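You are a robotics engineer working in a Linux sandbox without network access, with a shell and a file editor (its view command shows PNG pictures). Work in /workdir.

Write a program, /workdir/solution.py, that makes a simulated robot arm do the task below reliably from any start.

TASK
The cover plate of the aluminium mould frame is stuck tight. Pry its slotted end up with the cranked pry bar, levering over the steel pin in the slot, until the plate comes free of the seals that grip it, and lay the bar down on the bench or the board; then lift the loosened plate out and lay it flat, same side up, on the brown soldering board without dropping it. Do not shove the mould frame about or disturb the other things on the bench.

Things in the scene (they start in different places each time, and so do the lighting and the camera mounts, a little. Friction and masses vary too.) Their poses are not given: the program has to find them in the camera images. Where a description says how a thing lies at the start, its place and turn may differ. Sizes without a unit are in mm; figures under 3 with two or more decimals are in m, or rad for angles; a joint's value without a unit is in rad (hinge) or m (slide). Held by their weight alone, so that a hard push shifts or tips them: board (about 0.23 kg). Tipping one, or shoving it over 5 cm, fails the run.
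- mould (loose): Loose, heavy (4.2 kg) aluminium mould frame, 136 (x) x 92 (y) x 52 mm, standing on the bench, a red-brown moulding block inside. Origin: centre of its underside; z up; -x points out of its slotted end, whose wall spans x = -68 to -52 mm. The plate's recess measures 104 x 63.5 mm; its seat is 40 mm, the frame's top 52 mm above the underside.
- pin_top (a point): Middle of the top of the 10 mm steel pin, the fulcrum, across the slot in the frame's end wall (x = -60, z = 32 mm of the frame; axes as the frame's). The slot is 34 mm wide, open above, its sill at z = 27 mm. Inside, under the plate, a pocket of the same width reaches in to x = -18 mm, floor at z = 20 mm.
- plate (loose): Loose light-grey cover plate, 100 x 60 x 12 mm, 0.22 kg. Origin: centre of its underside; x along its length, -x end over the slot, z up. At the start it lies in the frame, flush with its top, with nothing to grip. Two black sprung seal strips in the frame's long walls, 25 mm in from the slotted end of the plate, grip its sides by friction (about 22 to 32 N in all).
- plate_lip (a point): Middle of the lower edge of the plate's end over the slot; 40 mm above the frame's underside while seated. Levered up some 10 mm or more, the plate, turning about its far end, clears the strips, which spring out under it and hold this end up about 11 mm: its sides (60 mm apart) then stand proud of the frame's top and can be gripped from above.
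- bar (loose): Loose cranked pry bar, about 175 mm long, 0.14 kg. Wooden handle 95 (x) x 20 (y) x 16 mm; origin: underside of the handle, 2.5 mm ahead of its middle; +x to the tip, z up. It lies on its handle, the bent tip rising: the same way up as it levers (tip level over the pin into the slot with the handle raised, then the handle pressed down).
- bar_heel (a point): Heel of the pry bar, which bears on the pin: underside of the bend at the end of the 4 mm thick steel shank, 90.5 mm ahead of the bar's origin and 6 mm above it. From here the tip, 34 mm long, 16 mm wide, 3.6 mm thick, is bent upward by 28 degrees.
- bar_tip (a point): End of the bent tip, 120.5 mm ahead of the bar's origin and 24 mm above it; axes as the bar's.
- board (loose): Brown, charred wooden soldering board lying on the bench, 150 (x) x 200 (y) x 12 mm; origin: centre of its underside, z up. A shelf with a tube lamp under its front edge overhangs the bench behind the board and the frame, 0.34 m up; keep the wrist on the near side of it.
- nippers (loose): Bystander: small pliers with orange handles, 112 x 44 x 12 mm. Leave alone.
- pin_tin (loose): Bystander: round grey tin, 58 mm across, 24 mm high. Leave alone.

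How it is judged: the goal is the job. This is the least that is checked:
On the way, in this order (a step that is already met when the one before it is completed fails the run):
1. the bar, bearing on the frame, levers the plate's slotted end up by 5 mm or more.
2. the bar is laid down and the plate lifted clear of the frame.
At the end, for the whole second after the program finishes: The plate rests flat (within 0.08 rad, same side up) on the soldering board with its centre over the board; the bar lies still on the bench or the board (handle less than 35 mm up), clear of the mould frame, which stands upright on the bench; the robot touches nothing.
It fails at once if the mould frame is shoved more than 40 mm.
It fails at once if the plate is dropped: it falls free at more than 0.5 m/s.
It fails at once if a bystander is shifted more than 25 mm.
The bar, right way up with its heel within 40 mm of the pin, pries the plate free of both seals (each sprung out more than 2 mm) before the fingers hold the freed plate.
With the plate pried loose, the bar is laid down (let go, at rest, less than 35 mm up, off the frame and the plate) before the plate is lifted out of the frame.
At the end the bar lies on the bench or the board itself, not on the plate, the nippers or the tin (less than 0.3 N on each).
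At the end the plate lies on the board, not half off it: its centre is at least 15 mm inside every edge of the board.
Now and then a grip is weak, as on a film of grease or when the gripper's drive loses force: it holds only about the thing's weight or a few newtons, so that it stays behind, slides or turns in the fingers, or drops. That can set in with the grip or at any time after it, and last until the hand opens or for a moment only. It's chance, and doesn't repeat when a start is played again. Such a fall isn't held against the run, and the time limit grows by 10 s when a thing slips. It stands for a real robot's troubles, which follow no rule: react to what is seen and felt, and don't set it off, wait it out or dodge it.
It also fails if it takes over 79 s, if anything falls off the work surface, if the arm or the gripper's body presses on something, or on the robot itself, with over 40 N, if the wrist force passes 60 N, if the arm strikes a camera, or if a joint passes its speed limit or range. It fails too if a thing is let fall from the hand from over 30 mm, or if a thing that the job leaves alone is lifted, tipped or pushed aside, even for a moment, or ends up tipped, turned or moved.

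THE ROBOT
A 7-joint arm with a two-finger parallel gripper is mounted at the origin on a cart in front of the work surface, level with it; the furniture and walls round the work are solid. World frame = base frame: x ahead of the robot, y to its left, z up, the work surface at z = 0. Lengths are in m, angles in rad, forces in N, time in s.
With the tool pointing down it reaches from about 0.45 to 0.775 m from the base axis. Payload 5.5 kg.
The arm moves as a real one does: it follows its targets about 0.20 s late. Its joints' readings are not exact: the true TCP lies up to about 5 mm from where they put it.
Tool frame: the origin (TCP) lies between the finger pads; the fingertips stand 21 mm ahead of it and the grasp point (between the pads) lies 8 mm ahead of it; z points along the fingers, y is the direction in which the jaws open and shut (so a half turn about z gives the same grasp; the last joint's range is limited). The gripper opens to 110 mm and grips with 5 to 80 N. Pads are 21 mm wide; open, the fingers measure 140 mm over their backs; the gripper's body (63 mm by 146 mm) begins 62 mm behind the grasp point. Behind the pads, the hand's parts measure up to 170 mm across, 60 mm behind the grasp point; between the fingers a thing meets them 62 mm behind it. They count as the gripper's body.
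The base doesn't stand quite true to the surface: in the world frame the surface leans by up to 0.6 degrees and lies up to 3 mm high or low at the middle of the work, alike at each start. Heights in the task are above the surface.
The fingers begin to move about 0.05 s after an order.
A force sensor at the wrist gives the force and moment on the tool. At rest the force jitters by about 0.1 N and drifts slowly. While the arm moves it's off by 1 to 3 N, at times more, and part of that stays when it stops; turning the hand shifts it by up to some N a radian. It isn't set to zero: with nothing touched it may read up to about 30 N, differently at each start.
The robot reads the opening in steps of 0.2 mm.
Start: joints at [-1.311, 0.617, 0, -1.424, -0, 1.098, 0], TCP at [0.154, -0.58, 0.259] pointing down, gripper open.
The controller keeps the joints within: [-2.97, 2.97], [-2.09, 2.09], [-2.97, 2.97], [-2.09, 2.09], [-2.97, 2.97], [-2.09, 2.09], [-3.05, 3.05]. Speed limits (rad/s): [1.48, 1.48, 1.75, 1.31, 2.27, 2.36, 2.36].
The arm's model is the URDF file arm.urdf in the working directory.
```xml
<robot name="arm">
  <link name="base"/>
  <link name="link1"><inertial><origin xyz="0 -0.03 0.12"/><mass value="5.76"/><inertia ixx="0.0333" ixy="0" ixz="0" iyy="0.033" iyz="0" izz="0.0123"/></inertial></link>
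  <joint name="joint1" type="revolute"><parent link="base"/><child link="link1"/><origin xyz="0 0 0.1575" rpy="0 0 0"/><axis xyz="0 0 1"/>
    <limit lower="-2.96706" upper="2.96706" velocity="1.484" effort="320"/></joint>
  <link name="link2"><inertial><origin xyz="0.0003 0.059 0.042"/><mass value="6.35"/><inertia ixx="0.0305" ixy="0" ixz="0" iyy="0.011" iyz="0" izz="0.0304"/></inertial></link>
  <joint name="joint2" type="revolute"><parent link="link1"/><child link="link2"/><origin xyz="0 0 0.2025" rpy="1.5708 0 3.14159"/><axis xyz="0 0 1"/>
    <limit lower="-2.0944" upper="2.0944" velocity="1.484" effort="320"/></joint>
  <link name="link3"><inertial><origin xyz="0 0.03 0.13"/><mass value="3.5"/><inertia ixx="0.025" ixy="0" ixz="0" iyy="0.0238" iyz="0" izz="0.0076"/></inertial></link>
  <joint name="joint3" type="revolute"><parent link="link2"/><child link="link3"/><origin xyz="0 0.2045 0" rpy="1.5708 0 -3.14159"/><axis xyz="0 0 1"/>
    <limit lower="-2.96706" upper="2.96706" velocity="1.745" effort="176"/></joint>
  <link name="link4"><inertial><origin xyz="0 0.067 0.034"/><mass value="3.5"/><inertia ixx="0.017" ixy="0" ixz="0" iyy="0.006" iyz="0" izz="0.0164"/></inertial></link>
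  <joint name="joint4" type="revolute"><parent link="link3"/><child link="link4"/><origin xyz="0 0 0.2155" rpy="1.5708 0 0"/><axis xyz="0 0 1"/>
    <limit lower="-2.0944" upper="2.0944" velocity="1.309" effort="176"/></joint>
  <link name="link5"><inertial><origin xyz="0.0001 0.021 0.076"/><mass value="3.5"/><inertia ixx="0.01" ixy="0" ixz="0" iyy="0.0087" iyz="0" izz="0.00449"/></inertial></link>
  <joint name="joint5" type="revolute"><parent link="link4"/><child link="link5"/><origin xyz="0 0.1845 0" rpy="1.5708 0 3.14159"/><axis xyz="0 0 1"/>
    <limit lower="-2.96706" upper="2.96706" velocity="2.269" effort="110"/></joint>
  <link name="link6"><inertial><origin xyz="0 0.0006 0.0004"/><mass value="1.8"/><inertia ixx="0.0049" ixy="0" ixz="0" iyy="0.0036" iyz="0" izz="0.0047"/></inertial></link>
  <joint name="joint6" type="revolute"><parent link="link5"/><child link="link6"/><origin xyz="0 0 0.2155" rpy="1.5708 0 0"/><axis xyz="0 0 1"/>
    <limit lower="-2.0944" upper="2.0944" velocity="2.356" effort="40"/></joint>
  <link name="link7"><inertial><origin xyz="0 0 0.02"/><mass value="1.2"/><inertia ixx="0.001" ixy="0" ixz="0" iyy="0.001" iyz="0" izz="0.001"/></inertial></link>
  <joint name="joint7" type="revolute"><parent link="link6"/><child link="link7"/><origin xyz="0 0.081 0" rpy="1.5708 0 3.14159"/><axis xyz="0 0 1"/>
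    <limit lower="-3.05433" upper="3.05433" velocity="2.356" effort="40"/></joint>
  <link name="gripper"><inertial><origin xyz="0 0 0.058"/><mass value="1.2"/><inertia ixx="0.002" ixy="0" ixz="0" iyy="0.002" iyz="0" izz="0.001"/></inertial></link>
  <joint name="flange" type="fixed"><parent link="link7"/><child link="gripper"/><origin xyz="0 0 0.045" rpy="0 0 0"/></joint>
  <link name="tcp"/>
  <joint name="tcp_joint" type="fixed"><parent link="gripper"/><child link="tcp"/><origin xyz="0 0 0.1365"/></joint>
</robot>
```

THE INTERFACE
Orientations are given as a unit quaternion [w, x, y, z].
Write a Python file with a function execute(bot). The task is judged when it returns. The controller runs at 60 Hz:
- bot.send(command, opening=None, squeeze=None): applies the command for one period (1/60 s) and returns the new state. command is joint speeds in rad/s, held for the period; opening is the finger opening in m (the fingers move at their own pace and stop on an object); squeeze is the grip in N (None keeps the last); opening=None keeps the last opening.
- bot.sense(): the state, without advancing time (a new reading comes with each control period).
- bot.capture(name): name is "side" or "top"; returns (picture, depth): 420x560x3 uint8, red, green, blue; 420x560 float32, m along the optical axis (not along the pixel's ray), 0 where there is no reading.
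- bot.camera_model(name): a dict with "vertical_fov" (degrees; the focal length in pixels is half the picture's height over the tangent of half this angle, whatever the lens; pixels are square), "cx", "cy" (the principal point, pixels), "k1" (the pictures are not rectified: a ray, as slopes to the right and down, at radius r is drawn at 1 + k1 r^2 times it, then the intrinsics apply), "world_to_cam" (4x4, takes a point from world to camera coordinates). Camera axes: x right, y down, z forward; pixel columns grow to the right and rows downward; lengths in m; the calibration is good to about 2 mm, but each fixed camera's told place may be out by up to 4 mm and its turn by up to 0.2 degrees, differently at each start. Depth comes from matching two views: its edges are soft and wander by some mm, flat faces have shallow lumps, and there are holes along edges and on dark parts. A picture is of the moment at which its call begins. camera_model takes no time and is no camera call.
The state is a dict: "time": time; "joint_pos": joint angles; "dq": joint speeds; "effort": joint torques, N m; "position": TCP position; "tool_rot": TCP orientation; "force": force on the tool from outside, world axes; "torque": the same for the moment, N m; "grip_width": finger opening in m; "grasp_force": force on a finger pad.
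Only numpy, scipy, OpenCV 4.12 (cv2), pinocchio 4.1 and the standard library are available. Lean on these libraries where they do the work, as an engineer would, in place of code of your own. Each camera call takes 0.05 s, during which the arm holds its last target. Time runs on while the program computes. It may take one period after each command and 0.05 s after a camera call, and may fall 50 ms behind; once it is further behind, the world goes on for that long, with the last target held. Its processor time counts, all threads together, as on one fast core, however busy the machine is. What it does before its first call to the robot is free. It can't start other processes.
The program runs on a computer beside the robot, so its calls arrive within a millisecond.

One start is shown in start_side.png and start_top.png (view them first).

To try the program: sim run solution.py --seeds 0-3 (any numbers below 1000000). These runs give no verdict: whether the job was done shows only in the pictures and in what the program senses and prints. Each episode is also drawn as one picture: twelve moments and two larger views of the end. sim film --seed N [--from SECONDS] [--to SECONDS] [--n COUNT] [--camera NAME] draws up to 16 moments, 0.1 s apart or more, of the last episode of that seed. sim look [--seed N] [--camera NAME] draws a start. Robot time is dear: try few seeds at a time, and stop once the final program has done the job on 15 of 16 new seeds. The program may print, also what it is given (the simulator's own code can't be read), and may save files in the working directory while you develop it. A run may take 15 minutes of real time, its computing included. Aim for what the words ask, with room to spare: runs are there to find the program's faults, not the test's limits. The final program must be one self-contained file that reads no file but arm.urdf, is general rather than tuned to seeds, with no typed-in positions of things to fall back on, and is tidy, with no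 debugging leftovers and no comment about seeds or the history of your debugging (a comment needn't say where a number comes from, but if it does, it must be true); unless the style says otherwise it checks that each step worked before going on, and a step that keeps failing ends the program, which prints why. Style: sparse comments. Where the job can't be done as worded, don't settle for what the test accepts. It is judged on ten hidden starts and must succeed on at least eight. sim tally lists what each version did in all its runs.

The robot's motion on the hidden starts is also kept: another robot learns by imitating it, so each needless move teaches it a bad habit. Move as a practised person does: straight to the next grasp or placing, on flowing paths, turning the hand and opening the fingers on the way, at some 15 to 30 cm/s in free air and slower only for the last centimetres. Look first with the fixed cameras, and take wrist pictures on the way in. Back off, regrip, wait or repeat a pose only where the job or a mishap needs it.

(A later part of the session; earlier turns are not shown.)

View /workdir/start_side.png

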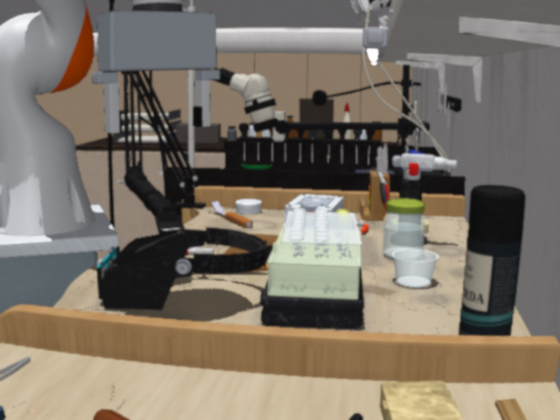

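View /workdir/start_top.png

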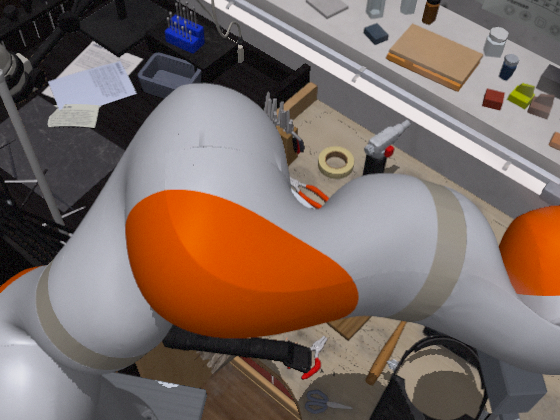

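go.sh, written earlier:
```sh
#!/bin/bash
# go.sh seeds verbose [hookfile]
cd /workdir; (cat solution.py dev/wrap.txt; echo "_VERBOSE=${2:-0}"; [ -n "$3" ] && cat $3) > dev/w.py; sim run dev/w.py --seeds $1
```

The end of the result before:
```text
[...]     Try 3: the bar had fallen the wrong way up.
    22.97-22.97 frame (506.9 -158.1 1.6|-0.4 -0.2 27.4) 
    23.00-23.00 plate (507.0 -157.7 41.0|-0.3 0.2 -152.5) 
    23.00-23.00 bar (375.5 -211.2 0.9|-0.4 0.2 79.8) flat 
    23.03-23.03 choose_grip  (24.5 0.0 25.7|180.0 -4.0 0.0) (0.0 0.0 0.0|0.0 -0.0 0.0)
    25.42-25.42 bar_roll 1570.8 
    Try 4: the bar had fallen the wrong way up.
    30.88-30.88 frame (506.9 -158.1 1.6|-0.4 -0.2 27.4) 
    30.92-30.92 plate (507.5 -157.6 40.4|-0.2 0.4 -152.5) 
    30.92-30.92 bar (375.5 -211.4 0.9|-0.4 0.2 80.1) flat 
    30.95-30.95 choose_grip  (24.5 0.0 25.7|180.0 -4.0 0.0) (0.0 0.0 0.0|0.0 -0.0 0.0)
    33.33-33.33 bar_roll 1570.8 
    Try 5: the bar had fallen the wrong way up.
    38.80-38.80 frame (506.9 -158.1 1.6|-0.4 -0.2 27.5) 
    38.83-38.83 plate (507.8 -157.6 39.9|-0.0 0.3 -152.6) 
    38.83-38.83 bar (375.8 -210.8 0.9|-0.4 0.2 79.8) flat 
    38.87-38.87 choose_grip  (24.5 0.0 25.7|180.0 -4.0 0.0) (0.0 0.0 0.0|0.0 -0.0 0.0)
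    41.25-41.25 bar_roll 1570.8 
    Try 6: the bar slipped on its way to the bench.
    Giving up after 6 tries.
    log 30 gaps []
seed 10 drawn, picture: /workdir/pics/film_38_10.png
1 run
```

```bash
cd /workdir; PYTHONPATH=dev python3 - <<'E'
from ed import *
between("    def roll_over","    def bar_in_hand","")
between("    def bar_roll","    def shows_handle","")
between("                on_side = self.arm","                self.insert_bar",'''                if self.arm.state["grip_width"] < HANDLE_WIDTH - 0.002:
                    raise DeadEnd("the bar has fallen on its side and cannot be used")
''')
rep('''    """A step did not work."""
''','''    """A step did not work, but may on another try."""


class DeadEnd(Exception):
    """The job cannot be finished."""
''')
between("def execute(bot):",None,'''    def run(self):
        troubles = []
        while True:
            try:
                return self.work(fresh=self.grip is None)
            except Trouble as trouble:
                troubles.append(str(trouble))
            print(f"Try {len(troubles)}: {troubles[-1]}.")
            if len(troubles) == TRIES or troubles.count(troubles[-1]) == REPEATS:
                raise DeadEnd(troubles[-1])
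            self.let_go()


def execute(bot):
    job = Job(bot)
    try:
        job.run()
        print("Done: the plate lies on the board and the bar on the bench.")
    except DeadEnd as reason:
        job.let_go()
        print(f"Giving up: {reason}.")
''')
rep("self.lay_plate()\n\n\n    def run","self.lay_plate()\n\n    def run")
rep("TRIES = 6","TRIES, REPEATS = 6, 3")
rep("if arm.move(route, arm.pushed(9, UP)):","if arm.move(route, arm.pushed(12, UP)):")
rep("bumped = arm.pushed(9, UP)","bumped = arm.pushed(12, UP)")
rep('''        elif arm.touch_down(0.007, 0.006, 1.0):''','''        elif arm.force[2] - self.hanging > 2.5:
            return
        elif arm.touch_down(0.007, 0.006, 1.0):''')
save()
E
OMP_NUM_THREADS=1 python3 dev/mc.py 1 200; awk 'length>130' solution.py | wc -l; cat solution.py | sed -n '1,110p'
```

```bash
cd /workdir; sed -n '/^class Arm/,$p' solution.py
```

```text
shelf                      [128.538 128.538 128.538] [  0.5    -0.172  56.663   0.395  -0.183 104.207]
j4                         [12.093 40.478 80.019] [  0.501  -0.139  18.123   0.389  -0.184 100.948]
j6                         [278.72  318.964 414.255] [ 0.548 -0.208 10.611  0.387 -0.191 95.009]
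:fingers                   [164.764 169.897 189.38 ] [ 0.506 -0.205 29.004  0.375 -0.201 94.088]
take_barshelf              [112.331 128.413 128.741] [  0.559  -0.155  63.638   0.399  -0.209 107.56 ]
take_bar:fingers           [ 2.366  8.673 45.364] [ 0.501 -0.139 50.935  0.387 -0.198 79.86 ]
take_bar:fingers-bar       [7.198 7.698 7.768] [ 0.552 -0.199 65.733  0.385 -0.209 86.327]
take_bar:bar               [12.274 23.229 57.772] [ 0.508 -0.181 30.726  0.398 -0.2   77.707]
insert_barshelf            [13.666 21.503 46.161] [  0.546  -0.202  71.377   0.392  -0.221 102.635]
insert_bar:fingers         [ 6.083 16.161 37.469] [ 0.501 -0.139 50.935  0.387 -0.198 79.86 ]
insert_bar:bar             [4.353 4.353 4.433] [ 0.542 -0.196 63.391  0.396 -0.205 86.229]
tip-plate                  [3.451 3.474 3.549] [ 0.503 -0.139 21.941  0.386 -0.17  83.365]
tip-pin                    [1.454 1.456 1.462] [  0.54   -0.158  18.971   0.373  -0.221 106.827]
levershelf                 [17.002 24.668 51.576] [ 0.559 -0.179 74.581  0.39  -0.17  94.036]
lever:fingers              [37.132 37.133 37.72 ] [ 0.539 -0.16  65.221  0.374 -0.194 75.876]
lever:bar                  [-0.374 -0.373 -0.368] [ 0.53  -0.17   8.627  0.396 -0.204 90.115]
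handle z                   [16.079 16.08  16.103] [ 0.553 -0.186  9.438  0.397 -0.221 78.069]
withdraw_barshelf          [ 11.681  25.597 101.755] [ 0.559 -0.179 74.581  0.39  -0.17  94.036]
withdraw_bar:fingers       [44.156 44.211 44.424] [  0.533  -0.161  15.705   0.376  -0.166 102.103]
withdraw_bar:bar           [-0.369 -0.369 -0.368] [ 0.534 -0.176  8.6    0.388 -0.217 75.168]
out-plate                  [7.351 7.412 7.573] [  0.509  -0.15   22.808   0.386  -0.211 100.198]
lay_barshelf               [  3.969  21.294 101.807] [ 0.559 -0.179 74.581  0.39  -0.17  94.036]
lay_bar:fingers            [ 2.437 10.244 38.556] [ 0.501 -0.139 50.935  0.387 -0.198 79.86 ]
lay_bar:bar                [4.458 5.861 6.273] [ 0.554 -0.14  56.259  0.379 -0.197 86.425]
take_plateshelf            [18.729 24.376 57.386] [ 0.554 -0.207 29.077  0.391 -0.205 94.708]
take_plate:fingers         [ 0.686  8.406 23.928] [ 0.501 -0.139 50.935  0.387 -0.198 79.86 ]
fingers-plate              [5.023 7.73  7.859] [ 0.503 -0.139 21.941  0.386 -0.17  83.365]
take_plate:fingers-bar     [7.201 7.823 7.868] [ 0.552 -0.199 65.733  0.385 -0.209 86.327]
lay_plateshelf             [17.826 23.416 48.507] [ 0.554 -0.207 29.077  0.391 -0.205 94.708]
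lay_plate:fingers          [ 9.52   9.52  10.442] [ 0.554 -0.207 29.077  0.391 -0.205 94.708]
plate-frame                [ 7.412  8.678 12.58 ] [  0.519  -0.156  10.367   0.373  -0.222 103.659]
0 fails of 198 Counter({(-8, 26): 50, (-12, 26): 39, (-16, 26): 38, (0, 26): 34, (-4, 26): 24, (16, 26): 4, (8, 26): 4, (0, -9): 3, (4, 26): 1, (4, 11): 1})
1
"""Pry the mould's cover plate loose, lay the bar down and move the plate to the soldering board.

All poses are in the top camera's idea of the world. The arm is registered to it by finding
the gripper's body in the pictures.
"""
import itertools
from contextlib import suppress

import cv2
import numpy as np
import pinocchio as pin
from scipy.interpolate import BSpline, CubicSpline
from scipy.ndimage import map_coordinates, uniform_filter1d
from scipy.optimize import least_squares
from scipy.spatial.distance import cdist

cv2.setNumThreads(1)


class Trouble(Exception):
    """A step did not work, but may on another try."""


class DeadEnd(Exception):
    """The job cannot be finished."""


def grid(*axes):
    return np.array(list(itertools.product(*axes)), float)


def shift(x=0.0, y=0.0, z=0.0):
    return pin.SE3(np.eye(3), np.array([x, y, z], float))


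def turn(axis, angle):
    return pin.SE3(pin.utils.rotate(axis, float(angle)), np.zeros(3))


def apply(pose, points):
    return np.asarray(points) @ pose.rotation.T + pose.translation


def unit(v):
    return v / np.linalg.norm(v)


def pose_from(origin, x, z):
    y = unit(np.cross(z, x))
    return pin.SE3(np.column_stack([np.cross(y, unit(z)), y, unit(z)]), np.array(origin, float))


def heading(pose):
    return np.arctan2(pose.rotation[1, 0], pose.rotation[0, 0])


def pitch(pose):
    return np.arcsin(-pose.rotation[2, 0])


def at_height(pose, z):
    return shift(z=z - pose.translation[2]) * pose


DT = 1 / 60
DEG = np.pi / 180
UP = np.array([0.0, 0.0, 1.0])
DOWN = turn("x", np.pi)
TRIES, REPEATS = 6, 3

SQUEEZE = 22
FINGERTIP = 0.021
PAD_HALF = 0.0105
FINGER_THICK = 0.015
FLOOR = 0.005  # the fingertips stay above this in the arm's own frame
HAND_BODY = grid((-0.024, 0.024), (-0.072, 0.072), (-0.123, -0.055))
WRIST_BALLS = np.array([[0, 0, 0.2155, 0.072], [0, 0.062, 0.2155, 0.052]])  # centres on link 5, and radii
# Hand poses that leave the top camera's view free: one on the way in, two for after a mishap.
LOOKOUT, *STANDOFFS = (shift(*place) * turn("z", yaw * DEG) * DOWN for place, yaw in (
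    ((0.39, -0.36, 0.23), 85), ((0.43, -0.32, 0.29), 70), ((0.5, -0.15, 0.3), 70)))

FRAME_HALF = np.array([0.068, 0.046])
FRAME_TOP = 0.052
FRAME_SCREWS = grid((-0.060, 0.060), (-0.0385, 0.0385), [0])
PIN_AXIS = shift(-0.060, 0, 0.027)
PIN_RADIUS = 0.005

PLATE_SIZE = (0.1, 0.06)
PLATE_THICK = 0.012
PLATE_WEIGHT = 2.2
PLATE_SCREWS = grid((-0.038, 0.038), (-0.021, 0.021), [0])
PLATE_FACE = grid(np.linspace(-0.043, 0.043, 12), np.linspace(-0.023, 0.023, 7), [PLATE_THICK])
PLATE_PROPPED = shift(0.051, 0, 0.04) * turn("y", np.arcsin(0.11)) * shift(-0.05)

BOARD_HALF = np.array([0.075, 0.1])
BOARD_TOP = 0.012

TIN_RADIUS = 0.029
TIN_TOP = 0.024

CRANK = 28 * DEG
HEEL = shift(0.0905, 0, 0.006)
BLADE = HEEL * turn("y", -CRANK)
HANDLE = grid((-0.05, 0.045), (-0.01, 0.01), (0, 0.016))
SHANK = grid((0.055, 0.09), (-0.008, 0.008), (0.006, 0.01))
TIP = apply(BLADE, grid((0, 0.035), (-0.008, 0.008), (0, 0.0036)))
BLADE_FACE = apply(BLADE, grid(np.linspace(0, 0.027, 7), (-0.003, 0, 0.003), [0.0036]))
BAR_POINTS = np.vstack([grid(np.linspace(-0.05, 0.045, 5), (-0.01, 0.01), [0]), SHANK[::2], TIP[2::2]])
BAR_BALANCE = 0.026
BAR_WEIGHT = 1.4
```

```text
class Arm:
    def __init__(self, bot):
        self.model = pin.buildModelFromUrdf("arm.urdf")
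        self.data = self.model.createData()
        self.tcp = self.model.getFrameId("tcp")
        self.limits = self.model.upperPositionLimit - 0.012
        self.bot = bot
        self.state = bot.sense()
        self.q = np.array(self.state["joint_pos"])
        self.dq = np.zeros(7)
        self.offset = np.zeros(3)
        self.opening = None
        self.forces = [self.state["force"]]

    def fk(self, q):
        pin.framesForwardKinematics(self.model, self.data, q)
        return shift(*self.offset) * self.data.oMf[self.tcp]

    def ik(self, pose, q, slack=0.0):
        """Newton steps from q, leaving the third joint alone. A joint up to `slack` past its range is held at the limit."""
        q, free = q.copy(), [0, 1, 3, 4, 5, 6]
        for _ in range(30):
            error = pin.log6(self.fk(q).actInv(pose)).vector
            if abs(error).max() < 1e-5:
                if (abs(q) < self.limits + slack).all():
                    return np.clip(q, -self.limits, self.limits)
                break
            step = np.linalg.solve(pin.computeFrameJacobian(self.model, self.data, q, self.tcp)[:, free], error)
            q[free] += step / max(1, abs(step).max() / 0.4)
        raise Trouble("a pose is out of reach")

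    @property
    def target(self):
        return self.fk(self.q)

    @property
    def pose(self):
        return self.fk(np.array(self.state["joint_pos"]))

    @property
    def force(self):
        return np.median(self.forces[-8:], 0)

    def pushed(self, force, direction=None):
        """A test of whether the force on the hand has changed by so much from what it is now."""
        rest = self.force
        if direction is None:
            return lambda: np.linalg.norm(self.forces[-1] - rest) > force
        return lambda: (self.forces[-1] - rest) @ direction > force

    def step(self, q):
        self.dq = (q - self.q) / DT
        self.dq /= max(1, (abs(self.dq) / (0.8 * self.model.velocityLimit)).max())
        self.q = self.q + self.dq * DT
        self.state = self.bot.send(self.dq, opening=self.opening, squeeze=SQUEEZE)
        self.forces.append(self.state["force"])

    def coast(self, periods):
        for _ in range(periods):
            self.step(self.q + self.dq * DT)

    def plan(self, poses, speed=0.28, end=0.0, spin=1.3):
        """Joint targets along a smooth curve that rounds off all poses but the last, reached at speed `end`."""
        start = self.target
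        knots = np.array([np.append(p.translation, pin.log3(start.rotation.T @ p.rotation)) for p in [start, *poses]])
        degree = min(2, len(poses))
        curve = BSpline(np.pad(np.linspace(0, 1, len(knots) - degree + 1), degree, "edge"), knots, degree)
        along = np.linspace(0, 1, 8 * len(poses))
        joints = [self.q]
        for point in curve(along[1:]):
            joints.append(self.ik(pin.SE3(start.rotation @ pin.exp3(point[3:]), point[:3]), joints[-1], 0.02))
        path = CubicSpline(along, joints)

        along = np.linspace(0, 1, 400)
        length, angle = np.linalg.norm(np.diff(curve(along), axis=0).reshape(-1, 2, 3), axis=2).T
        travel = np.diff(path(along), axis=0)
        limit = np.minimum(speed, max(end, 0.025) + 4 * (length.sum() - length.cumsum()))
        quickest = np.max([length / limit, angle / spin, (abs(travel) / (0.65 * self.model.velocityLimit)).max(1)], 0) + 1e-6
        elapsed = quickest.cumsum() - quickest / 2
        first = max(0, self.dq @ travel[0]) * quickest[0] / (travel[0] @ travel[0] + 1e-18)
        pace = np.minimum(1, np.sqrt(first**2 + elapsed / 0.16))
        if not end:
            pace = np.minimum(pace, np.sqrt((quickest.sum() - elapsed) / 0.08))
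        times = np.append(0, np.cumsum(quickest / pace))
        targets = path(np.interp(np.linspace(0, times[-1], int(times[-1] / DT) + 2), times, along))
        return uniform_filter1d(np.pad(targets, ((4, 4), (0, 0)), "reflect", reflect_type="odd"), 9, axis=0)[5:-4]

    def move(self, poses, until=lambda: False, **limits):
        """Follow a plan and, unless it ends at speed, let the arm catch up. Halt and return True if `until` holds."""
        targets = self.plan(poses, **limits)
        for i in range(len(targets) + (0 if limits.get("end") else 30)):
            if i >= len(targets) and abs(self.q - self.state["joint_pos"]).max() < 0.0012:
                break
            self.step(targets[min(i, len(targets) - 1)])
            if until():
                self.halt()
                return True
        return False

    def halt(self):
        """The arm is stiff and lags its target, so the target is drawn back to where the arm is."""
        here = np.array(self.state["joint_pos"])
        for _ in range(5):
            self.step(here)

    def touch_down(self, depth, speed, force):
        return self.move([shift(z=-depth) * self.target], self.pushed(force, UP), speed=speed, end=speed)

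    def fingers(self, opening):
        self.opening = opening
        widths = []
        while len(widths) < 10 or (np.ptp(widths[-4:]) > 0.001 and len(widths) < 60):
            self.step(self.q)
            widths.append(self.state["grip_width"])


def fingertips(inner, outer):
    reach = outer / 2 + FINGER_THICK
    return grid((-PAD_HALF, PAD_HALF), (-reach, -inner / 2, inner / 2, reach), [FINGERTIP])


class Job:
    def __init__(self, bot):
        self.bot = bot
        self.arm = Arm(bot)
        self.camera = Camera(bot.camera_model("top"))
        self.shelf = self.find_shelf()
        self.ranges, self.tins = [], []
        self.bench = self.frame = self.board = self.bar_home = None
        self.grip = None  # the hand's pose on the thing it holds
        self.cant = shift()
        self.hanging = 0.0  # the upward force read while that thing touches nothing
        self.span = HANDLE_WIDTH
        self.plate_free = self.bar_laid = False

    @property
    def gape(self):
        return min(0.11, self.span + 0.016)

    def lost(self):
        return abs(self.arm.state["grip_width"] - self.span) > 0.006

    def support(self):
        """The upward force on the held thing."""
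        return self.arm.forces[-1][2] - self.hanging

    def close_on(self, name, weight):
        arm = self.arm
        self.hanging = arm.force[2] - weight
        for _ in range(2):
            arm.fingers(0.0)
            if not self.lost() and arm.state["grasp_force"] > SQUEEZE / 2:
                return
            arm.fingers(self.gape)
        raise Trouble(f"the fingers got no firm hold on the {name}")

    def find_shelf(self):
        view = View(self.camera, *self.bot.capture("top"), shift())
        high = blobs(cv2.erode(np.uint8(abs(view.height - 0.37) < 0.05), None), 1)
        return view.points(max(high, key=len)[::11])

    def look(self, register=False):
        arm = self.arm
        arm.state = self.bot.sense()
        tool = arm.pose
        view = View(self.camera, *self.bot.capture("top"), self.bench)
        self.bench = view.bench
        arm.coast(2)
        if register and (seen := view.hand(tool)):
            across, along, sight = seen
            self.ranges.append(arm.offset @ sight + along)
            arm.offset = arm.offset + across + sight * (np.mean(self.ranges) - arm.offset @ sight)
        return view

    def survey(self):
        arm = self.arm
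        if self.bench is None:
            arm.move([shift(-0.03, -0.09, 0.03) * LOOKOUT, LOOKOUT], end=0.16)
            arm.coast(8)
        else:
            here = arm.target
            standoff = next(pose for pose in STANDOFFS if np.linalg.norm(pose.translation - here.translation) > 0.02)
            arm.move([at_height(here, max(0.24, here.translation[2])), standoff], arm.pushed(20))
        view = self.look(register=True)
        if not self.ranges:
            raise Trouble("the gripper is not in sight")
        arm.coast(2)
        if self.frame is None:
            self.frame, self.board, self.tins = view.frame(), view.board(), view.tins()
        else:
            with suppress(Trouble):  # a fallen thing may cover them
                self.frame = view.frame()
            with suppress(Trouble):
                self.board = view.board()
        arm.coast(2)
        return view

    def clearance(self, points, margin=0.002):
        """The least height of the points above the bench, the tin, the board or the frame."""
        gaps = [apply(self.bench.inverse(), points)[:, 2]]
        for tin in self.tins:
            gaps.append(gaps[0][np.hypot(*(points - tin).T[:2]) < TIN_RADIUS + 2 * margin] - TIN_TOP)
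        for pose, half, top in ((self.board, BOARD_HALF, BOARD_TOP), (self.frame, FRAME_HALF, FRAME_TOP)):
            local = apply(pose.inverse(), points)
            gaps.append(local[(abs(local[:, :2]) < half + margin).all(1), 2] - top)
        return np.concatenate(gaps).min()

    def strain(self, poses):
        """A penalty for poses that fold the elbow, straighten the wrist or bring it near the shelf."""
        arm, q, cost = self.arm, self.arm.q, 0
        for pose in poses:
            try:
                q = arm.ik(pose, q)
            except Trouble:
                return np.inf
            shelf_gap = (cdist(self.shelf, apply(arm.data.oMi[5], WRIST_BALLS[:, :3])) - WRIST_BALLS[:, 3]).min()
            cost += (np.maximum([(abs(q[3]) - 2) / 0.1, (0.3 - q[5]) / 0.2, (0.04 - shelf_gap) / 0.02], 0) ** 2).sum()
        return cost

    def in_slot(self, dip, short, gap=0.0025):
        """The bar with its tip dipping by `dip` degrees, its heel `short` of the pin and `gap` above it."""
        return self.frame * PIN_AXIS * turn("y", dip * DEG) * shift(-short, 0, PIN_RADIUS + gap) * BLADE.inverse()

    def choose_grip(self, bar, stages):
        """The easiest grip for all stages. Close to the base the hand may also have to cant the bar on its edge."""
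        options = []
        for lean, back, roll in grid(np.arange(-16, 17, 4) * DEG, (0, 0.015, 0.035, 0.055), (0, -4 * DEG, 4 * DEG)):
            tips = shift(BAR_BALANCE - back, 0, 0.004 + PAD_HALF * abs(np.sin(lean)))
            options.append((2 * abs(lean) + 60 * back + 25 * abs(roll), tips * turn("y", lean) * shift(z=FINGERTIP) * DOWN,
                            shift(z=abs(roll) * HANDLE_WIDTH / 2) * turn("x", roll)))
        least = np.inf
        for cost, grip, cant in sorted(options, key=lambda option: option[0]):
            if cost < least and self.clearance(apply(bar * grip, fingertips(HANDLE_WIDTH, self.gape))) > 0.001:
                lying = [pose * cant for pose in (bar, shift(z=0.06) * bar, self.bar_home)]
                cost += self.strain([pose * grip for pose in lying + stages])
                if cost < least:
                    least, self.grip, self.cant = cost, grip, cant
        if least == np.inf:
            raise Trouble("there is no way to grip the bar")

    def arc(self, start, goal):
        """Two poses that carry the bar from start to goal as low as the frame allows."""
        for z in np.arange(0.07, 0.16, 0.01):
            ends = [at_height(pose, max(z, pose.translation[2] + 0.01)) for pose in (start, goal)]
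            between = (pin.SE3.Interpolate(*ends, s) * self.grip.inverse() for s in np.linspace(0.1, 0.9, 9))
            if self.clearance(np.vstack([apply(bar, BAR_POINTS) for bar in between]), 0.012) > 0.02:
                break
        return ends

    def take_bar(self, bar, lie):
        arm = self.arm
        self.span = HANDLE_WIDTH
        stages = [(7, 0.058), (7, 0.012), (-12, 0), (-30.5, 0, -0.003), (-16, 0.052, 0.018)]
        self.choose_grip(bar, [] if lie == "askew" else [self.in_slot(*stage) for stage in stages])
        bar = bar * self.cant
        grasp = bar * self.grip
        lowest = apply(grasp, fingertips(0, self.gape))[:, 2].min() - arm.offset[2]
        grasp = shift(z=max(0, FLOOR - lowest)) * grasp
        arm.opening = self.gape
        unsure = 0.0 if lie == "flat" else 0.015
        route = [arm.fk(arm.q + 0.25 * arm.dq), shift(z=0.11) * grasp, shift(z=0.04) * grasp, shift(z=unsure) * grasp]
        if arm.move(route, arm.pushed(12, UP)):
            raise Trouble("the fingers met something on the way to the bar")
        if unsure:
            arm.touch_down(unsure, 0.008, 3)
        else:
            self.look(register=True)
        self.bar_laid = False
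        self.close_on("bar", BAR_WEIGHT)
        if not unsure:
            self.look(register=True)
        self.grip = bar.actInv(arm.pose)
        self.grip.translation[1] = 0  # the jaws centre the handle

    def bar_in_hand(self):
        bar = self.arm.pose * self.grip.inverse()
        return self.look().shows_handle(bar)

    def insert_bar(self, wary):
        arm = self.arm
        before, mouth, under = (self.in_slot(7, short) * self.grip for short in (0.058, 0.042, 0.012))
        if arm.move([shift(z=0.02) * arm.target, *self.arc(arm.target, before), before, mouth], self.lost, end=0.02):
            raise Trouble("the bar slipped out of the fingers")
        if wary and not self.bar_in_hand():
            fault = "the bar shifted in the fingers"
        elif arm.move([under, self.in_slot(1, -0.0015, 0.002) * self.grip], arm.pushed(8), speed=0.03):
            fault = "the bar's tip did not go under the plate"
        elif arm.force[2] - self.hanging > 2.5:
            return
        elif arm.touch_down(0.007, 0.006, 1.0):
            self.hanging = np.median(arm.forces[-25:-8], 0)[2]
            return
        else:
            fault = "the bar gave way instead of bearing on the pin"
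            pivot = shift(self.grip.translation[0], 0, 0.01)
            self.grip = pivot * turn("y", 3.5 * DEG) * pivot.inverse() * self.grip
            if self.bar_in_hand():
                arm.move([self.rocked(arm.target, 19 * DEG)], arm.pushed(8), spin=0.28)
                arm.fingers(self.gape)  # the bar stays wedged in the slot
                raise Trouble(fault)
        arm.move([mouth, before], arm.pushed(20), speed=0.05)
        self.lay_bar(arm.target, sure=False)
        raise Trouble(fault)

    def handle_angle(self, hand):
        return pitch(self.frame.actInv(hand * self.grip.inverse()))

    def rocked(self, hand, angle):
        """The hand's pose once it has rocked the bar on its heel to this angle of the handle above level."""
        heel = self.grip.actInv(HEEL)
        return hand * heel * turn("y", angle - self.handle_angle(hand)) * heel.inverse()

    def lever(self):
        """Press the handle down, sinking the heel whenever it bears too lightly on the pin."""
        arm = self.arm
        start, jammed = arm.target, arm.pushed(30)
        first, last = self.handle_angle(start), -2 * DEG
        stroke = np.pad(np.linspace(first, last, 2 + int(abs(first - last) / 0.28 / DT)), (6, 26), "edge")
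        sink, loads = 0.0, []
        for angle in uniform_filter1d(stroke, 13):
            sink = min(0.004, sink + 0.0015 * DT * np.clip(2.7 - self.support(), 0, 3))
            arm.step(arm.ik(shift(z=-sink) * self.rocked(start, angle), arm.q, 0.01))
            if angle < 10 * DEG:
                loads.append([arm.forces[-1][2], -arm.state["torque"] @ self.frame.rotation[:, 1]])
            if stopped := jammed() or self.lost():
                arm.halt()
                break
        rise = self.look().plate_rise(self.frame)
        jolt = any((np.subtract(a, b) > (1.6, 0.15)).any() for a, b in zip(loads, loads[3:]))  # the seals letting go
        self.plate_free = (jolt and not stopped) if rise is None else rise > (0.007 if jolt else 0.0105)
        if stopped or not self.plate_free:
            arm.fingers(self.gape)
            raise Trouble("the levering stroke did not free the plate")

    def withdraw_bar(self):
        arm = self.arm
        eased = shift(z=0.003) * self.rocked(arm.target, 12 * DEG)
        clear, out = (shift(*-distance * self.frame.rotation[:, 0]) * eased for distance in (0.036, 0.054))
        caught = arm.pushed(15)
        if arm.move([eased, clear], lambda: caught() or self.lost(), speed=0.08, spin=0.5, end=0.06):
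            raise Trouble("the bar did not come out of the slot")
        return out

    def set_down(self, start, place, sure):
        """Carry the bar by way of `start` to its place. If it may have slid in the fingers, feel for the bench."""
        arm = self.arm
        hover = 0.0008 if sure else 0.012
        goal = shift(z=hover) * place * self.grip
        route = [start, *self.arc(start, goal), shift(z=0.02) * goal, goal]
        if arm.move(route, lambda: self.support() > 15 or self.lost()):
            raise Trouble("the bar slipped on its way to the bench")
        if not sure:
            arm.touch_down(hover, 0.008, 7)
        arm.fingers(self.gape)

    def lay_bar(self, start, sure):
        self.set_down(start, self.bar_home * self.cant, sure)
        view = self.look(register=True)
        self.bar_laid = view.shows_handle(self.bar_home) or view.shows_metal(apply(self.bar_home, BLADE_FACE))

    def choose_plate_grasp(self, plate):
        """A grasp with the fingertips level with the plate's top, how far they can sink from there, and the span gripped."""
        options = []
        for quarter, along in itertools.product(range(4), (0.04, -0.04, 0.2, -0.2, 0.35, -0.35)):
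            length, span = np.roll(PLATE_SIZE, quarter)
            top = plate * turn("z", quarter * np.pi / 2) * shift(along * length, 0, PLATE_THICK)
            grasp = top * turn("y", -np.clip(pitch(self.bench.actInv(top)), -0.5, 0.5)) * shift(z=FINGERTIP) * DOWN
            twist = np.linalg.norm(pin.log3(self.arm.target.actInv(grasp).rotation))
            bite = self.clearance(apply(grasp, fingertips(span + 0.006, span + 0.016)))
            if bite > 0.004 and twist < 2:
                cost = 2 * abs(along) + 2 * (quarter % 2) + 5 * abs(grasp.rotation[2, 1]) + 0.2 * twist - 10 * min(bite, 0.01)
                options.append((cost, grasp, bite, span))
        for _, grasp, bite, span in sorted(options, key=lambda option: option[0]):
            if self.strain([grasp]) < 4:
                return grasp, bite, span
        raise Trouble("there is no way to grip the plate")

    def take_plate(self, plate, propped):
        arm = self.arm
        grasp, bite, self.span = self.choose_plate_grasp(plate)
        creep = 0.004 if propped else 0.012
        hover = shift(z=creep - min(bite, PLATE_THICK)) * grasp
        z = max(0.12, hover.translation[2] + 0.04)
        bumped = arm.pushed(12, UP)

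        def watch():
            if arm.pose.translation[2] > 0.085:
                arm.opening = self.gape
            return bumped()

        rise = [at_height(arm.target, h) for h in (z - 0.06, z) if h > arm.target.translation[2]]
        if arm.move([*rise, at_height(hover, z), shift(z=0.015) * hover, hover], watch):
            raise Trouble("the fingers met something on the way to the plate")
        if arm.touch_down(creep + 0.006, 0.005, 1.5):
            if propped:
                arm.offset = arm.offset - UP * (self.frame.actInv(arm.pose).translation[2] - FINGERTIP - FRAME_TOP)
            arm.step(arm.ik(shift(z=0.0006) * arm.target, arm.q))
        self.close_on("plate", PLATE_WEIGHT)
        self.grip = plate.actInv(arm.pose)
        seat, stuck = arm.target, arm.pushed(14, -UP)
        if arm.move([shift(z=0.02) * seat], lambda: stuck() or self.lost(), speed=0.07, end=0.07):
            if not self.lost():
                arm.move([seat], arm.pushed(20, UP), speed=0.01)
            arm.fingers(self.gape)
            raise Trouble("the plate did not come up with the fingers")

    def lay_plate(self):
        arm = self.arm
        plate = arm.target * self.grip.inverse()
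        place = self.board * turn("z", heading(self.board.actInv(plate))) * shift(z=BOARD_TOP)
        hover = shift(z=0.004) * place * self.grip
        z = max(0.125, arm.target.translation[2] + 0.025)
        landed = arm.pushed(12, UP)
        if arm.move([at_height(arm.target, z), at_height(hover, z - 0.02), hover], lambda: landed() or self.lost(), speed=0.22):
            raise Trouble("the plate slipped on its way to the board")
        arm.touch_down(0.008, 0.005, 6)
        arm.fingers(self.gape)
        arm.move([shift(z=0.08) * arm.target])
        if not self.look().shows_metal(apply(place, PLATE_FACE)):
            raise Trouble("the plate is not where it was laid")

    def on_board(self, plate):
        local = self.board.actInv(plate)
        return (abs(local.translation[:2]) < BOARD_HALF - 0.04).all() and local.rotation[2, 2] > np.cos(0.07)

    def let_go(self):
        """After a mishap, lower what is still in the fingers until it rests on something, and open them."""
        arm = self.arm
        if arm.opening == 0:
            if not self.lost():
                drop = np.clip(self.clearance(apply(arm.target, fingertips(self.span, self.gape))) - 0.003, 0.0001, 0.1)
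                with suppress(Trouble):
                    arm.move([shift(z=-drop) * arm.target], lambda: self.support() > 3.5 or self.lost(), speed=0.009)
            arm.fingers(self.gape)

    def work(self, fresh):
        """Do what is left of the job, judging from a new look."""
        view = self.survey()
        plate, propped = self.frame * PLATE_PROPPED, True
        if not fresh:
            seen = view.plate()
            seat = self.frame.actInv(seen)
            tilt, lowest = abs(pitch(seat)), apply(seat, grid((-0.05, 0.05), [0], [0]))[:, 2].min()
            if np.hypot(*seat.translation[:2]) < 0.008 and lowest < FRAME_TOP - PLATE_THICK / 2:
                self.plate_free = tilt > (4.5 if self.plate_free else 5.7) * DEG
            else:
                plate, propped, self.plate_free = seen, False, True
        if not (self.plate_free and self.bar_laid):
            bar, lie = view.bar(self.frame)
            self.arm.coast(2)
            self.bar_laid = lie == "flat" and self.clearance(apply(bar, BAR_POINTS), 0.005) > -0.02
            if fresh:
                self.bar_home = bar
        if not (self.plate_free and self.bar_laid):
            self.take_bar(bar, lie)
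            if lie == "flat" and not self.plate_free:
                if self.arm.state["grip_width"] < HANDLE_WIDTH - 0.002:
                    raise DeadEnd("the bar has fallen on its side and cannot be used")
                self.insert_bar(wary=fresh)
                lie = "slot"
            if lie == "slot":
                if not self.plate_free:
                    self.lever()
                self.lay_bar(self.withdraw_bar(), sure=fresh)
            else:
                self.lay_bar(shift(z=0.04) * self.arm.target, sure=False)
            if not (self.plate_free and self.bar_laid):
                raise Trouble("the bar needs a fresh look")
        if not self.on_board(plate):
            self.take_plate(plate, propped)
            self.lay_plate()

    def run(self):
        troubles = []
        while True:
            try:
                return self.work(fresh=self.grip is None)
            except Trouble as trouble:
                troubles.append(str(trouble))
            print(f"Try {len(troubles)}: {troubles[-1]}.")
            if len(troubles) == TRIES or troubles.count(troubles[-1]) == REPEATS:
                raise DeadEnd(troubles[-1])
            self.let_go()


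def execute(bot):
    job = Job(bot)
    try:
        job.run()
        print("Done: the plate lies on the board and the bar on the bench.")
    except DeadEnd as reason:
        job.let_go()
        print(f"Giving up: {reason}.")
```

```bash
cd /workdir; PYTHONPATH=dev python3 - <<'E'
from ed import *
rep("self.rocked(arm.target, 12 * DEG)","self.rocked(arm.target, 14 * DEG)")
rep("(-16, 0.052, 0.018)]","(-14, 0.052, 0.015)]  # in, down and out again")
between("    def set_down","        route = [start",'''    def lay_bar(self, start, sure):
        """Put the bar back by way of `start`. If it may have slid in the fingers, feel for the bench."""
        arm = self.arm
        hover = 0.0008 if sure else 0.012
        goal = shift(z=hover) * self.bar_home * self.cant * self.grip
''')
rep('''
    def lay_bar(self, start, sure):
        self.set_down(start, self.bar_home * self.cant, sure)
''','')
rep('''        seat, stuck = arm.target, arm.pushed(14, -UP)
        if arm.move([shift(z=0.02) * seat], lambda: stuck() or self.lost()''','''        seat = arm.target
        if arm.move([shift(z=0.02) * seat], lambda: self.support() < -10 or self.lost()''')
rep('''        landed = arm.pushed(12, UP)
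        if arm.move([at_height(arm.target, z), at_height(hover, z - 0.02), hover], lambda: landed() or self.lost(), speed=0.22):''','''        route = [at_height(arm.target, z), at_height(hover, z - 0.02), hover]
        if arm.move(route, lambda: self.support() > 12 or self.lost(), speed=0.22):''')
between("    def work(self","    def run(self",'''    def find_plate(self, view):
        """The plate's pose and whether it rests squarely in its recess; also notes whether the seals still hold it."""
        plate = view.plate()
        seat = self.frame.actInv(plate)
        lowest = apply(seat, grid((-0.05, 0.05), [0], [0]))[:, 2].min()
        inside = np.hypot(*seat.translation[:2]) < 0.008 and lowest < FRAME_TOP - PLATE_THICK / 2
        self.plate_free = not inside or abs(pitch(seat)) > (4.5 if self.plate_free else 5.7) * DEG
        square = inside and abs(np.sin(heading(seat))) < 0.05
        return self.frame * PLATE_PROPPED if square else plate, square

    def use_bar(self, bar, lie, fresh):
        self.take_bar(bar, lie)
        if lie == "flat" and not self.plate_free:
            if self.arm.state["grip_width"] < HANDLE_WIDTH - 0.002:
                raise DeadEnd("the bar has fallen on its side and cannot be used")
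            self.insert_bar(wary=fresh)
            lie = "slot"
        if lie == "slot":
            if not self.plate_free:
                self.lever()
            self.lay_bar(self.withdraw_bar(), sure=fresh)
        else:
            self.lay_bar(shift(z=0.04) * self.arm.target, sure=False)
        if not self.bar_done:
            raise Trouble("the bar needs a fresh look")

    def work(self, fresh):
        """Do what is left of the job, judging from a new look. It is `fresh` while nothing has been touched."""
        view = self.survey()
        plate, propped = (self.frame * PLATE_PROPPED, True) if fresh else self.find_plate(view)
        if not self.bar_done:
            bar, lie = view.bar(self.frame)
            self.arm.coast(2)
            if fresh:
                self.bar_home = bar
            self.bar_laid = lie == "flat" and self.clearance(apply(bar, BAR_POINTS), 0.005) > -0.02
            if not self.bar_done:
                self.use_bar(bar, lie, fresh)
        if not self.on_board(plate):
            self.take_plate(plate, propped)
            self.lay_plate()

''')
rep('''    def lost(self):''','''    @property
    def bar_done(self):
        return self.plate_free and self.bar_laid

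    def lost(self):''')
rep('''        self.grip = None  # the hand's pose on the thing it holds
        self.cant = shift()
''','''        self.cant = shift()
        self.grip = None  # the hand's pose on the thing it holds
''')
rep('''            slot = self.camera.project(apply(candidate, grid((-0.061, -0.058, -0.055), np.linspace(-0.012, 0.012, 7), [FRAME_TOP])))
''','''            slot = self.camera.project(apply(candidate, SLOT_FACE))
''')
rep("PIN_AXIS =","SLOT_FACE = grid((-0.061, -0.058, -0.055), np.linspace(-0.012, 0.012, 7), [FRAME_TOP])\nPIN_AXIS =")
save()
E
rm dev/r{0,1,5,14,18,20,22,25,26,28,30}.pkl; for k in 0 1 5 14 18 20 22 25 26 28 30; do touch dev/r$k.pkl; done
dev/go.sh 16-19 0; python3 dev/a14.py 19 21 23 27 31 32 33 34 | cut -c60-; python3 dev/pl.py 31
```

View /workdir/dev/o.png

```text
seed 16: ran (31.78 s, 0.07 s of it while the program computed)
  peaks (forces smoothed over 0.04 s; joint_speed as a share of its limit): {'wrist_N': 15.1, 'joint_speed': 0.65}
  printed:
    1.67-1.67 frame (530.6 -190.5 3.0|-0.7 -0.1 31.6) 
    1.67-1.67 tins [437.3 -53.2   0.9] 
    1.70-1.70 bar (361.6 -222.7 1.9|-0.5 0.5 86.6) flat 
    1.73-1.73 choose_grip  (21.6 0.0 26.7|180.0 -12.0 0.0) (0.0 0.0 0.0|0.0 -0.0 0.0)
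    5.83-5.83 shows_handle True 
    7.55-8.20 touch_down True heel (-58.3 0.0 32.2|-0.0 29.0 0.0)
    10.77-10.77 plate_rise  
    13.95-13.95 shows_handle True 
    16.08-17.57 touch_down True (-1.3 0.1 71.7|-180.0 0.0 0.0)
    Try 1: the plate did not come up with the fingers.
    20.40-20.40 frame (530.7 -190.6 3.0|-0.7 -0.1 31.6) 
    20.43-20.43 plate (533.4 -190.4 46.2|0.9 -6.1 -148.5) 
    22.25-23.67 touch_down True (-1.4 0.1 72.0|-180.0 0.0 0.0)
    Try 2: the plate did not come up with the fingers.
    26.50-26.50 frame (530.7 -190.5 3.0|-0.7 -0.1 31.6) 
    26.53-26.53 plate (532.6 -190.6 47.2|0.8 -6.2 -148.5) 
    28.35-29.67 touch_down True (-1.4 0.1 72.5|-180.0 0.0 0.0)
    Try 3: the plate did not come up with the fingers.
    Giving up: the plate did not come up with the fingers.
    log 33 gaps []
seed 17: ran (39.39 s, 0.14 s of it while the program computed)
  peaks (forces smoothed over 0.04 s; joint_speed as a share of its limit): {'wrist_N': 14.4, 'joint_speed': 0.64}
  printed:
    1.72-1.72 frame (519.4 -174.1 0.4|-0.3 -0.0 34.4) 
    1.72-1.72 tins [ 4.476e+02 -6.970e+01 -4.000e-01] 
    1.75-1.75 bar (390.4 -193.8 0.0|-0.2 0.3 97.8) flat 
    1.78-1.78 choose_grip  (24.5 0.0 25.7|180.0 -4.0 0.0) (0.0 0.0 0.0|0.0 -0.0 0.0)
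    5.95-5.95 shows_handle True 
    7.67-8.98 touch_down False heel (-58.4 0.0 28.1|0.0 29.0 0.0)
    9.07-9.07 shows_handle True 
    Try 1: the bar gave way instead of bearing on the pin.
    12.40-12.40 frame (519.5 -174.1 0.4|-0.3 -0.0 34.4) 
    12.43-12.43 plate (520.8 -173.7 38.4|0.6 0.3 -145.7) 
    12.43-12.43 bar (400.9 -258.1 48.7|-0.2 14.5 34.8) slot 
    12.47-12.47 choose_grip  (24.5 0.0 25.7|180.0 -4.0 0.0) (0.0 0.0 0.0|0.0 -0.0 0.0)
    14.25-16.28 touch_down False (-115.1 -2.4 68.6|-179.9 10.6 0.5)
    18.13-18.13 plate_rise  
    21.07-22.72 touch_down False (-106.7 78.5 27.5|-180.0 -4.0 63.4)
    23.03-23.03 shows_handle True 
    25.07-25.88 touch_down True (-1.3 -0.0 74.9|180.0 0.0 -0.0)
    Try 2: the plate did not come up with the fingers.
    28.78-28.78 frame (519.5 -174.2 0.4|-0.3 -0.0 34.5) 
    28.82-28.82 plate (523.1 -174.6 43.4|0.6 -5.9 -145.6) 
    30.67-31.57 touch_down True (-1.3 -0.0 74.5|180.0 0.0 -0.0)
    Try 3: the plate did not come up with the fingers.
    34.45-34.45 frame (519.5 -174.2 0.4|-0.3 -0.0 34.5) 
    34.48-34.48 plate (522.4 -174.3 43.8|0.5 -6.0 -145.6) 
    36.33-37.23 touch_down True (-1.3 0.0 74.5|-180.0 0.0 -0.0)
    Try 4: the plate did not come up with the fingers.
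    Giving up: the plate did not come up with the fingers.
    log 34 gaps []
seed 18: ran (33.82 s, 0.13 s of it while the program computed)
  peaks (forces smoothed over 0.04 s; joint_speed as a share of its limit): {'wrist_N': 14.17, 'joint_speed': 0.64}
  printed:
    1.72-1.72 frame (510.6 -174.5 -0.5|-0.3 -0.3 4.6) 
    1.72-1.72 tins [455.7 -58.9  -1.3] 
    1.75-1.75 bar (388.2 -211.0 -1.1|-0.3 0.3 100.8) flat 
    1.78-1.78 choose_grip  (26.0 0.0 25.0|180.0 -0.0 0.0) (0.0 0.0 0.0|0.0 -0.0 0.0)
    6.25-6.25 shows_handle True 
    7.97-8.60 touch_down True heel (-58.3 0.0 32.3|-0.0 29.0 -0.0)
    11.17-11.17 plate_rise  
    14.87-14.87 shows_handle True 
    17.17-18.67 touch_down True (-1.4 0.0 71.5|-180.0 -0.0 180.0)
    Try 1: the plate did not come up with the fingers.
    22.07-22.07 frame (510.7 -174.4 -0.5|-0.3 -0.3 4.5) 
    22.10-22.10 plate (511.9 -175.1 44.1|0.5 -6.0 -175.6) 
    24.00-25.40 touch_down True (-1.4 0.0 72.0|-180.0 0.0 -0.0)
    Try 2: the plate did not come up with the fingers.
    28.38-28.38 frame (510.7 -174.4 -0.5|-0.3 -0.3 4.6) 
    28.42-28.42 plate (513.4 -174.0 41.8|0.5 -5.7 -175.7) 
    30.32-31.67 touch_down True (-1.4 -0.0 72.3|180.0 0.0 -0.0)
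    Try 3: the plate did not come up with the fingers.
    Giving up: the plate did not come up with the fingers.
    log 31 gaps []
seed 19: ran (33.19 s, 0.11 s of it while the program computed)
  peaks (forces smoothed over 0.04 s; joint_speed as a share of its limit): {'wrist_N': 16.3, 'joint_speed': 0.64}
  printed:
    1.72-1.72 frame (502.0 -180.8 3.4|-0.5 -0.4 18.5) 
    1.72-1.72 tins [438.3 -48.8   1.9] 
    1.75-1.75 bar (383.2 -169.7 2.2|-0.6 0.4 91.2) flat 
    1.78-1.78 choose_grip  (24.5 0.0 25.7|180.0 -4.0 0.0) (0.0 0.0 0.0|0.0 -0.0 0.0)
    6.07-6.07 shows_handle True 
    7.78-8.38 touch_down True heel (-58.4 0.0 32.5|0.0 29.0 0.0)
    10.95-10.95 plate_rise  
    14.35-14.35 shows_handle True 
    16.50-18.15 touch_down True (-1.4 0.1 70.8|180.0 0.0 -0.0)
    Try 1: the plate did not come up with the fingers.
    21.02-21.02 frame (502.6 -180.6 3.4|-0.5 -0.4 18.7) 
    21.05-21.05 plate (504.2 -180.1 46.2|0.2 -5.8 -161.5) 
    22.85-24.62 touch_down True (-1.4 0.1 70.2|-180.0 0.0 -0.0)
    Try 2: the plate did not come up with the fingers.
    27.50-27.50 frame (502.9 -180.5 3.4|-0.5 -0.4 18.5) 
    27.53-27.53 plate (502.6 -180.2 48.3|0.3 -5.9 -161.4) 
    29.33-31.07 touch_down True (-1.4 0.1 70.4|-180.0 0.0 -0.0)
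    Try 3: the plate did not come up with the fingers.
    Giving up: the plate did not come up with the fingers.
    log 32 gaps []
seed 16 drawn, picture: /workdir/pics/film_42_16.png
seed 17 drawn, picture: /workdir/pics/film_42_17.png
seed 18 drawn, picture: /workdir/pics/film_42_18.png
seed 19 drawn, picture: /workdir/pics/film_42_19.png
4 run
373.6 1.7|61.4) flat 0.012s tone 0.35 h 11.0 ferr 0.36 board 0.20 grey fr -0.23 pl -0.33 hand -0.26 rise [np.float64(14.1)] snap 0.11 touch [[ 522.6 -205.4   76.4]]
335.3 3.1|66.3) flat 0.014s tone 0.31 h 12.3 ferr 0.39 board 0.18 grey fr -0.31 pl -0.32 hand -0.26 rise [np.float64(15.4)] snap 0.55 touch [[ 541.7 -156.2   76.2]]
-397.8 8.1|63.3) flat 0.013s tone 0.32 h 13.0 ferr 0.39 board 0.17 grey fr -0.27 pl -0.31 hand -0.24 rise [np.float64(14.2)] snap 0.09 touch [[ 528.7 -181.2   76.3]]
-337.2 5.3|77.3) flat 0.012s tone 0.31 h 13.9 ferr 0.41 board 0.17 grey fr -0.25 pl -0.30 hand -0.23 rise [None] snap 0.49 touch [[ 560.9 -165.3   76.5]]
 -371.7 -0.1|52.1) flat 0.013s tone 0.32 h 9.9 ferr 0.49 board 0.18 grey fr -0.30 pl -0.32 hand -0.26 rise [None] snap 0.07 touch [[ 511.5 -175.8   76.2]]
353.5 3.8|69.7) flat 0.015s tone 0.27 h 12.3 ferr 0.48 board 0.17 grey fr -0.29 pl -0.32 hand -0.26 rise [None] snap 0.11 touch [[ 501. -184.   76.]]
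387.3 3.8|79.9) flat 0.010s tone 0.36 h 12.5 ferr 0.51 board 0.19 grey fr -0.27 pl -0.32 hand -0.25 rise [None] snap 0.13 touch [[ 532.2 -186.9   76.2]]
386.4 1.0|54.7) flat 0.014s tone 0.27 h 12.4 ferr 0.39 board 0.18 grey fr -0.33 pl -0.31 hand -0.25 rise [None] snap 0.03 touch [[ 524.6 -173.8   76.4]]
```

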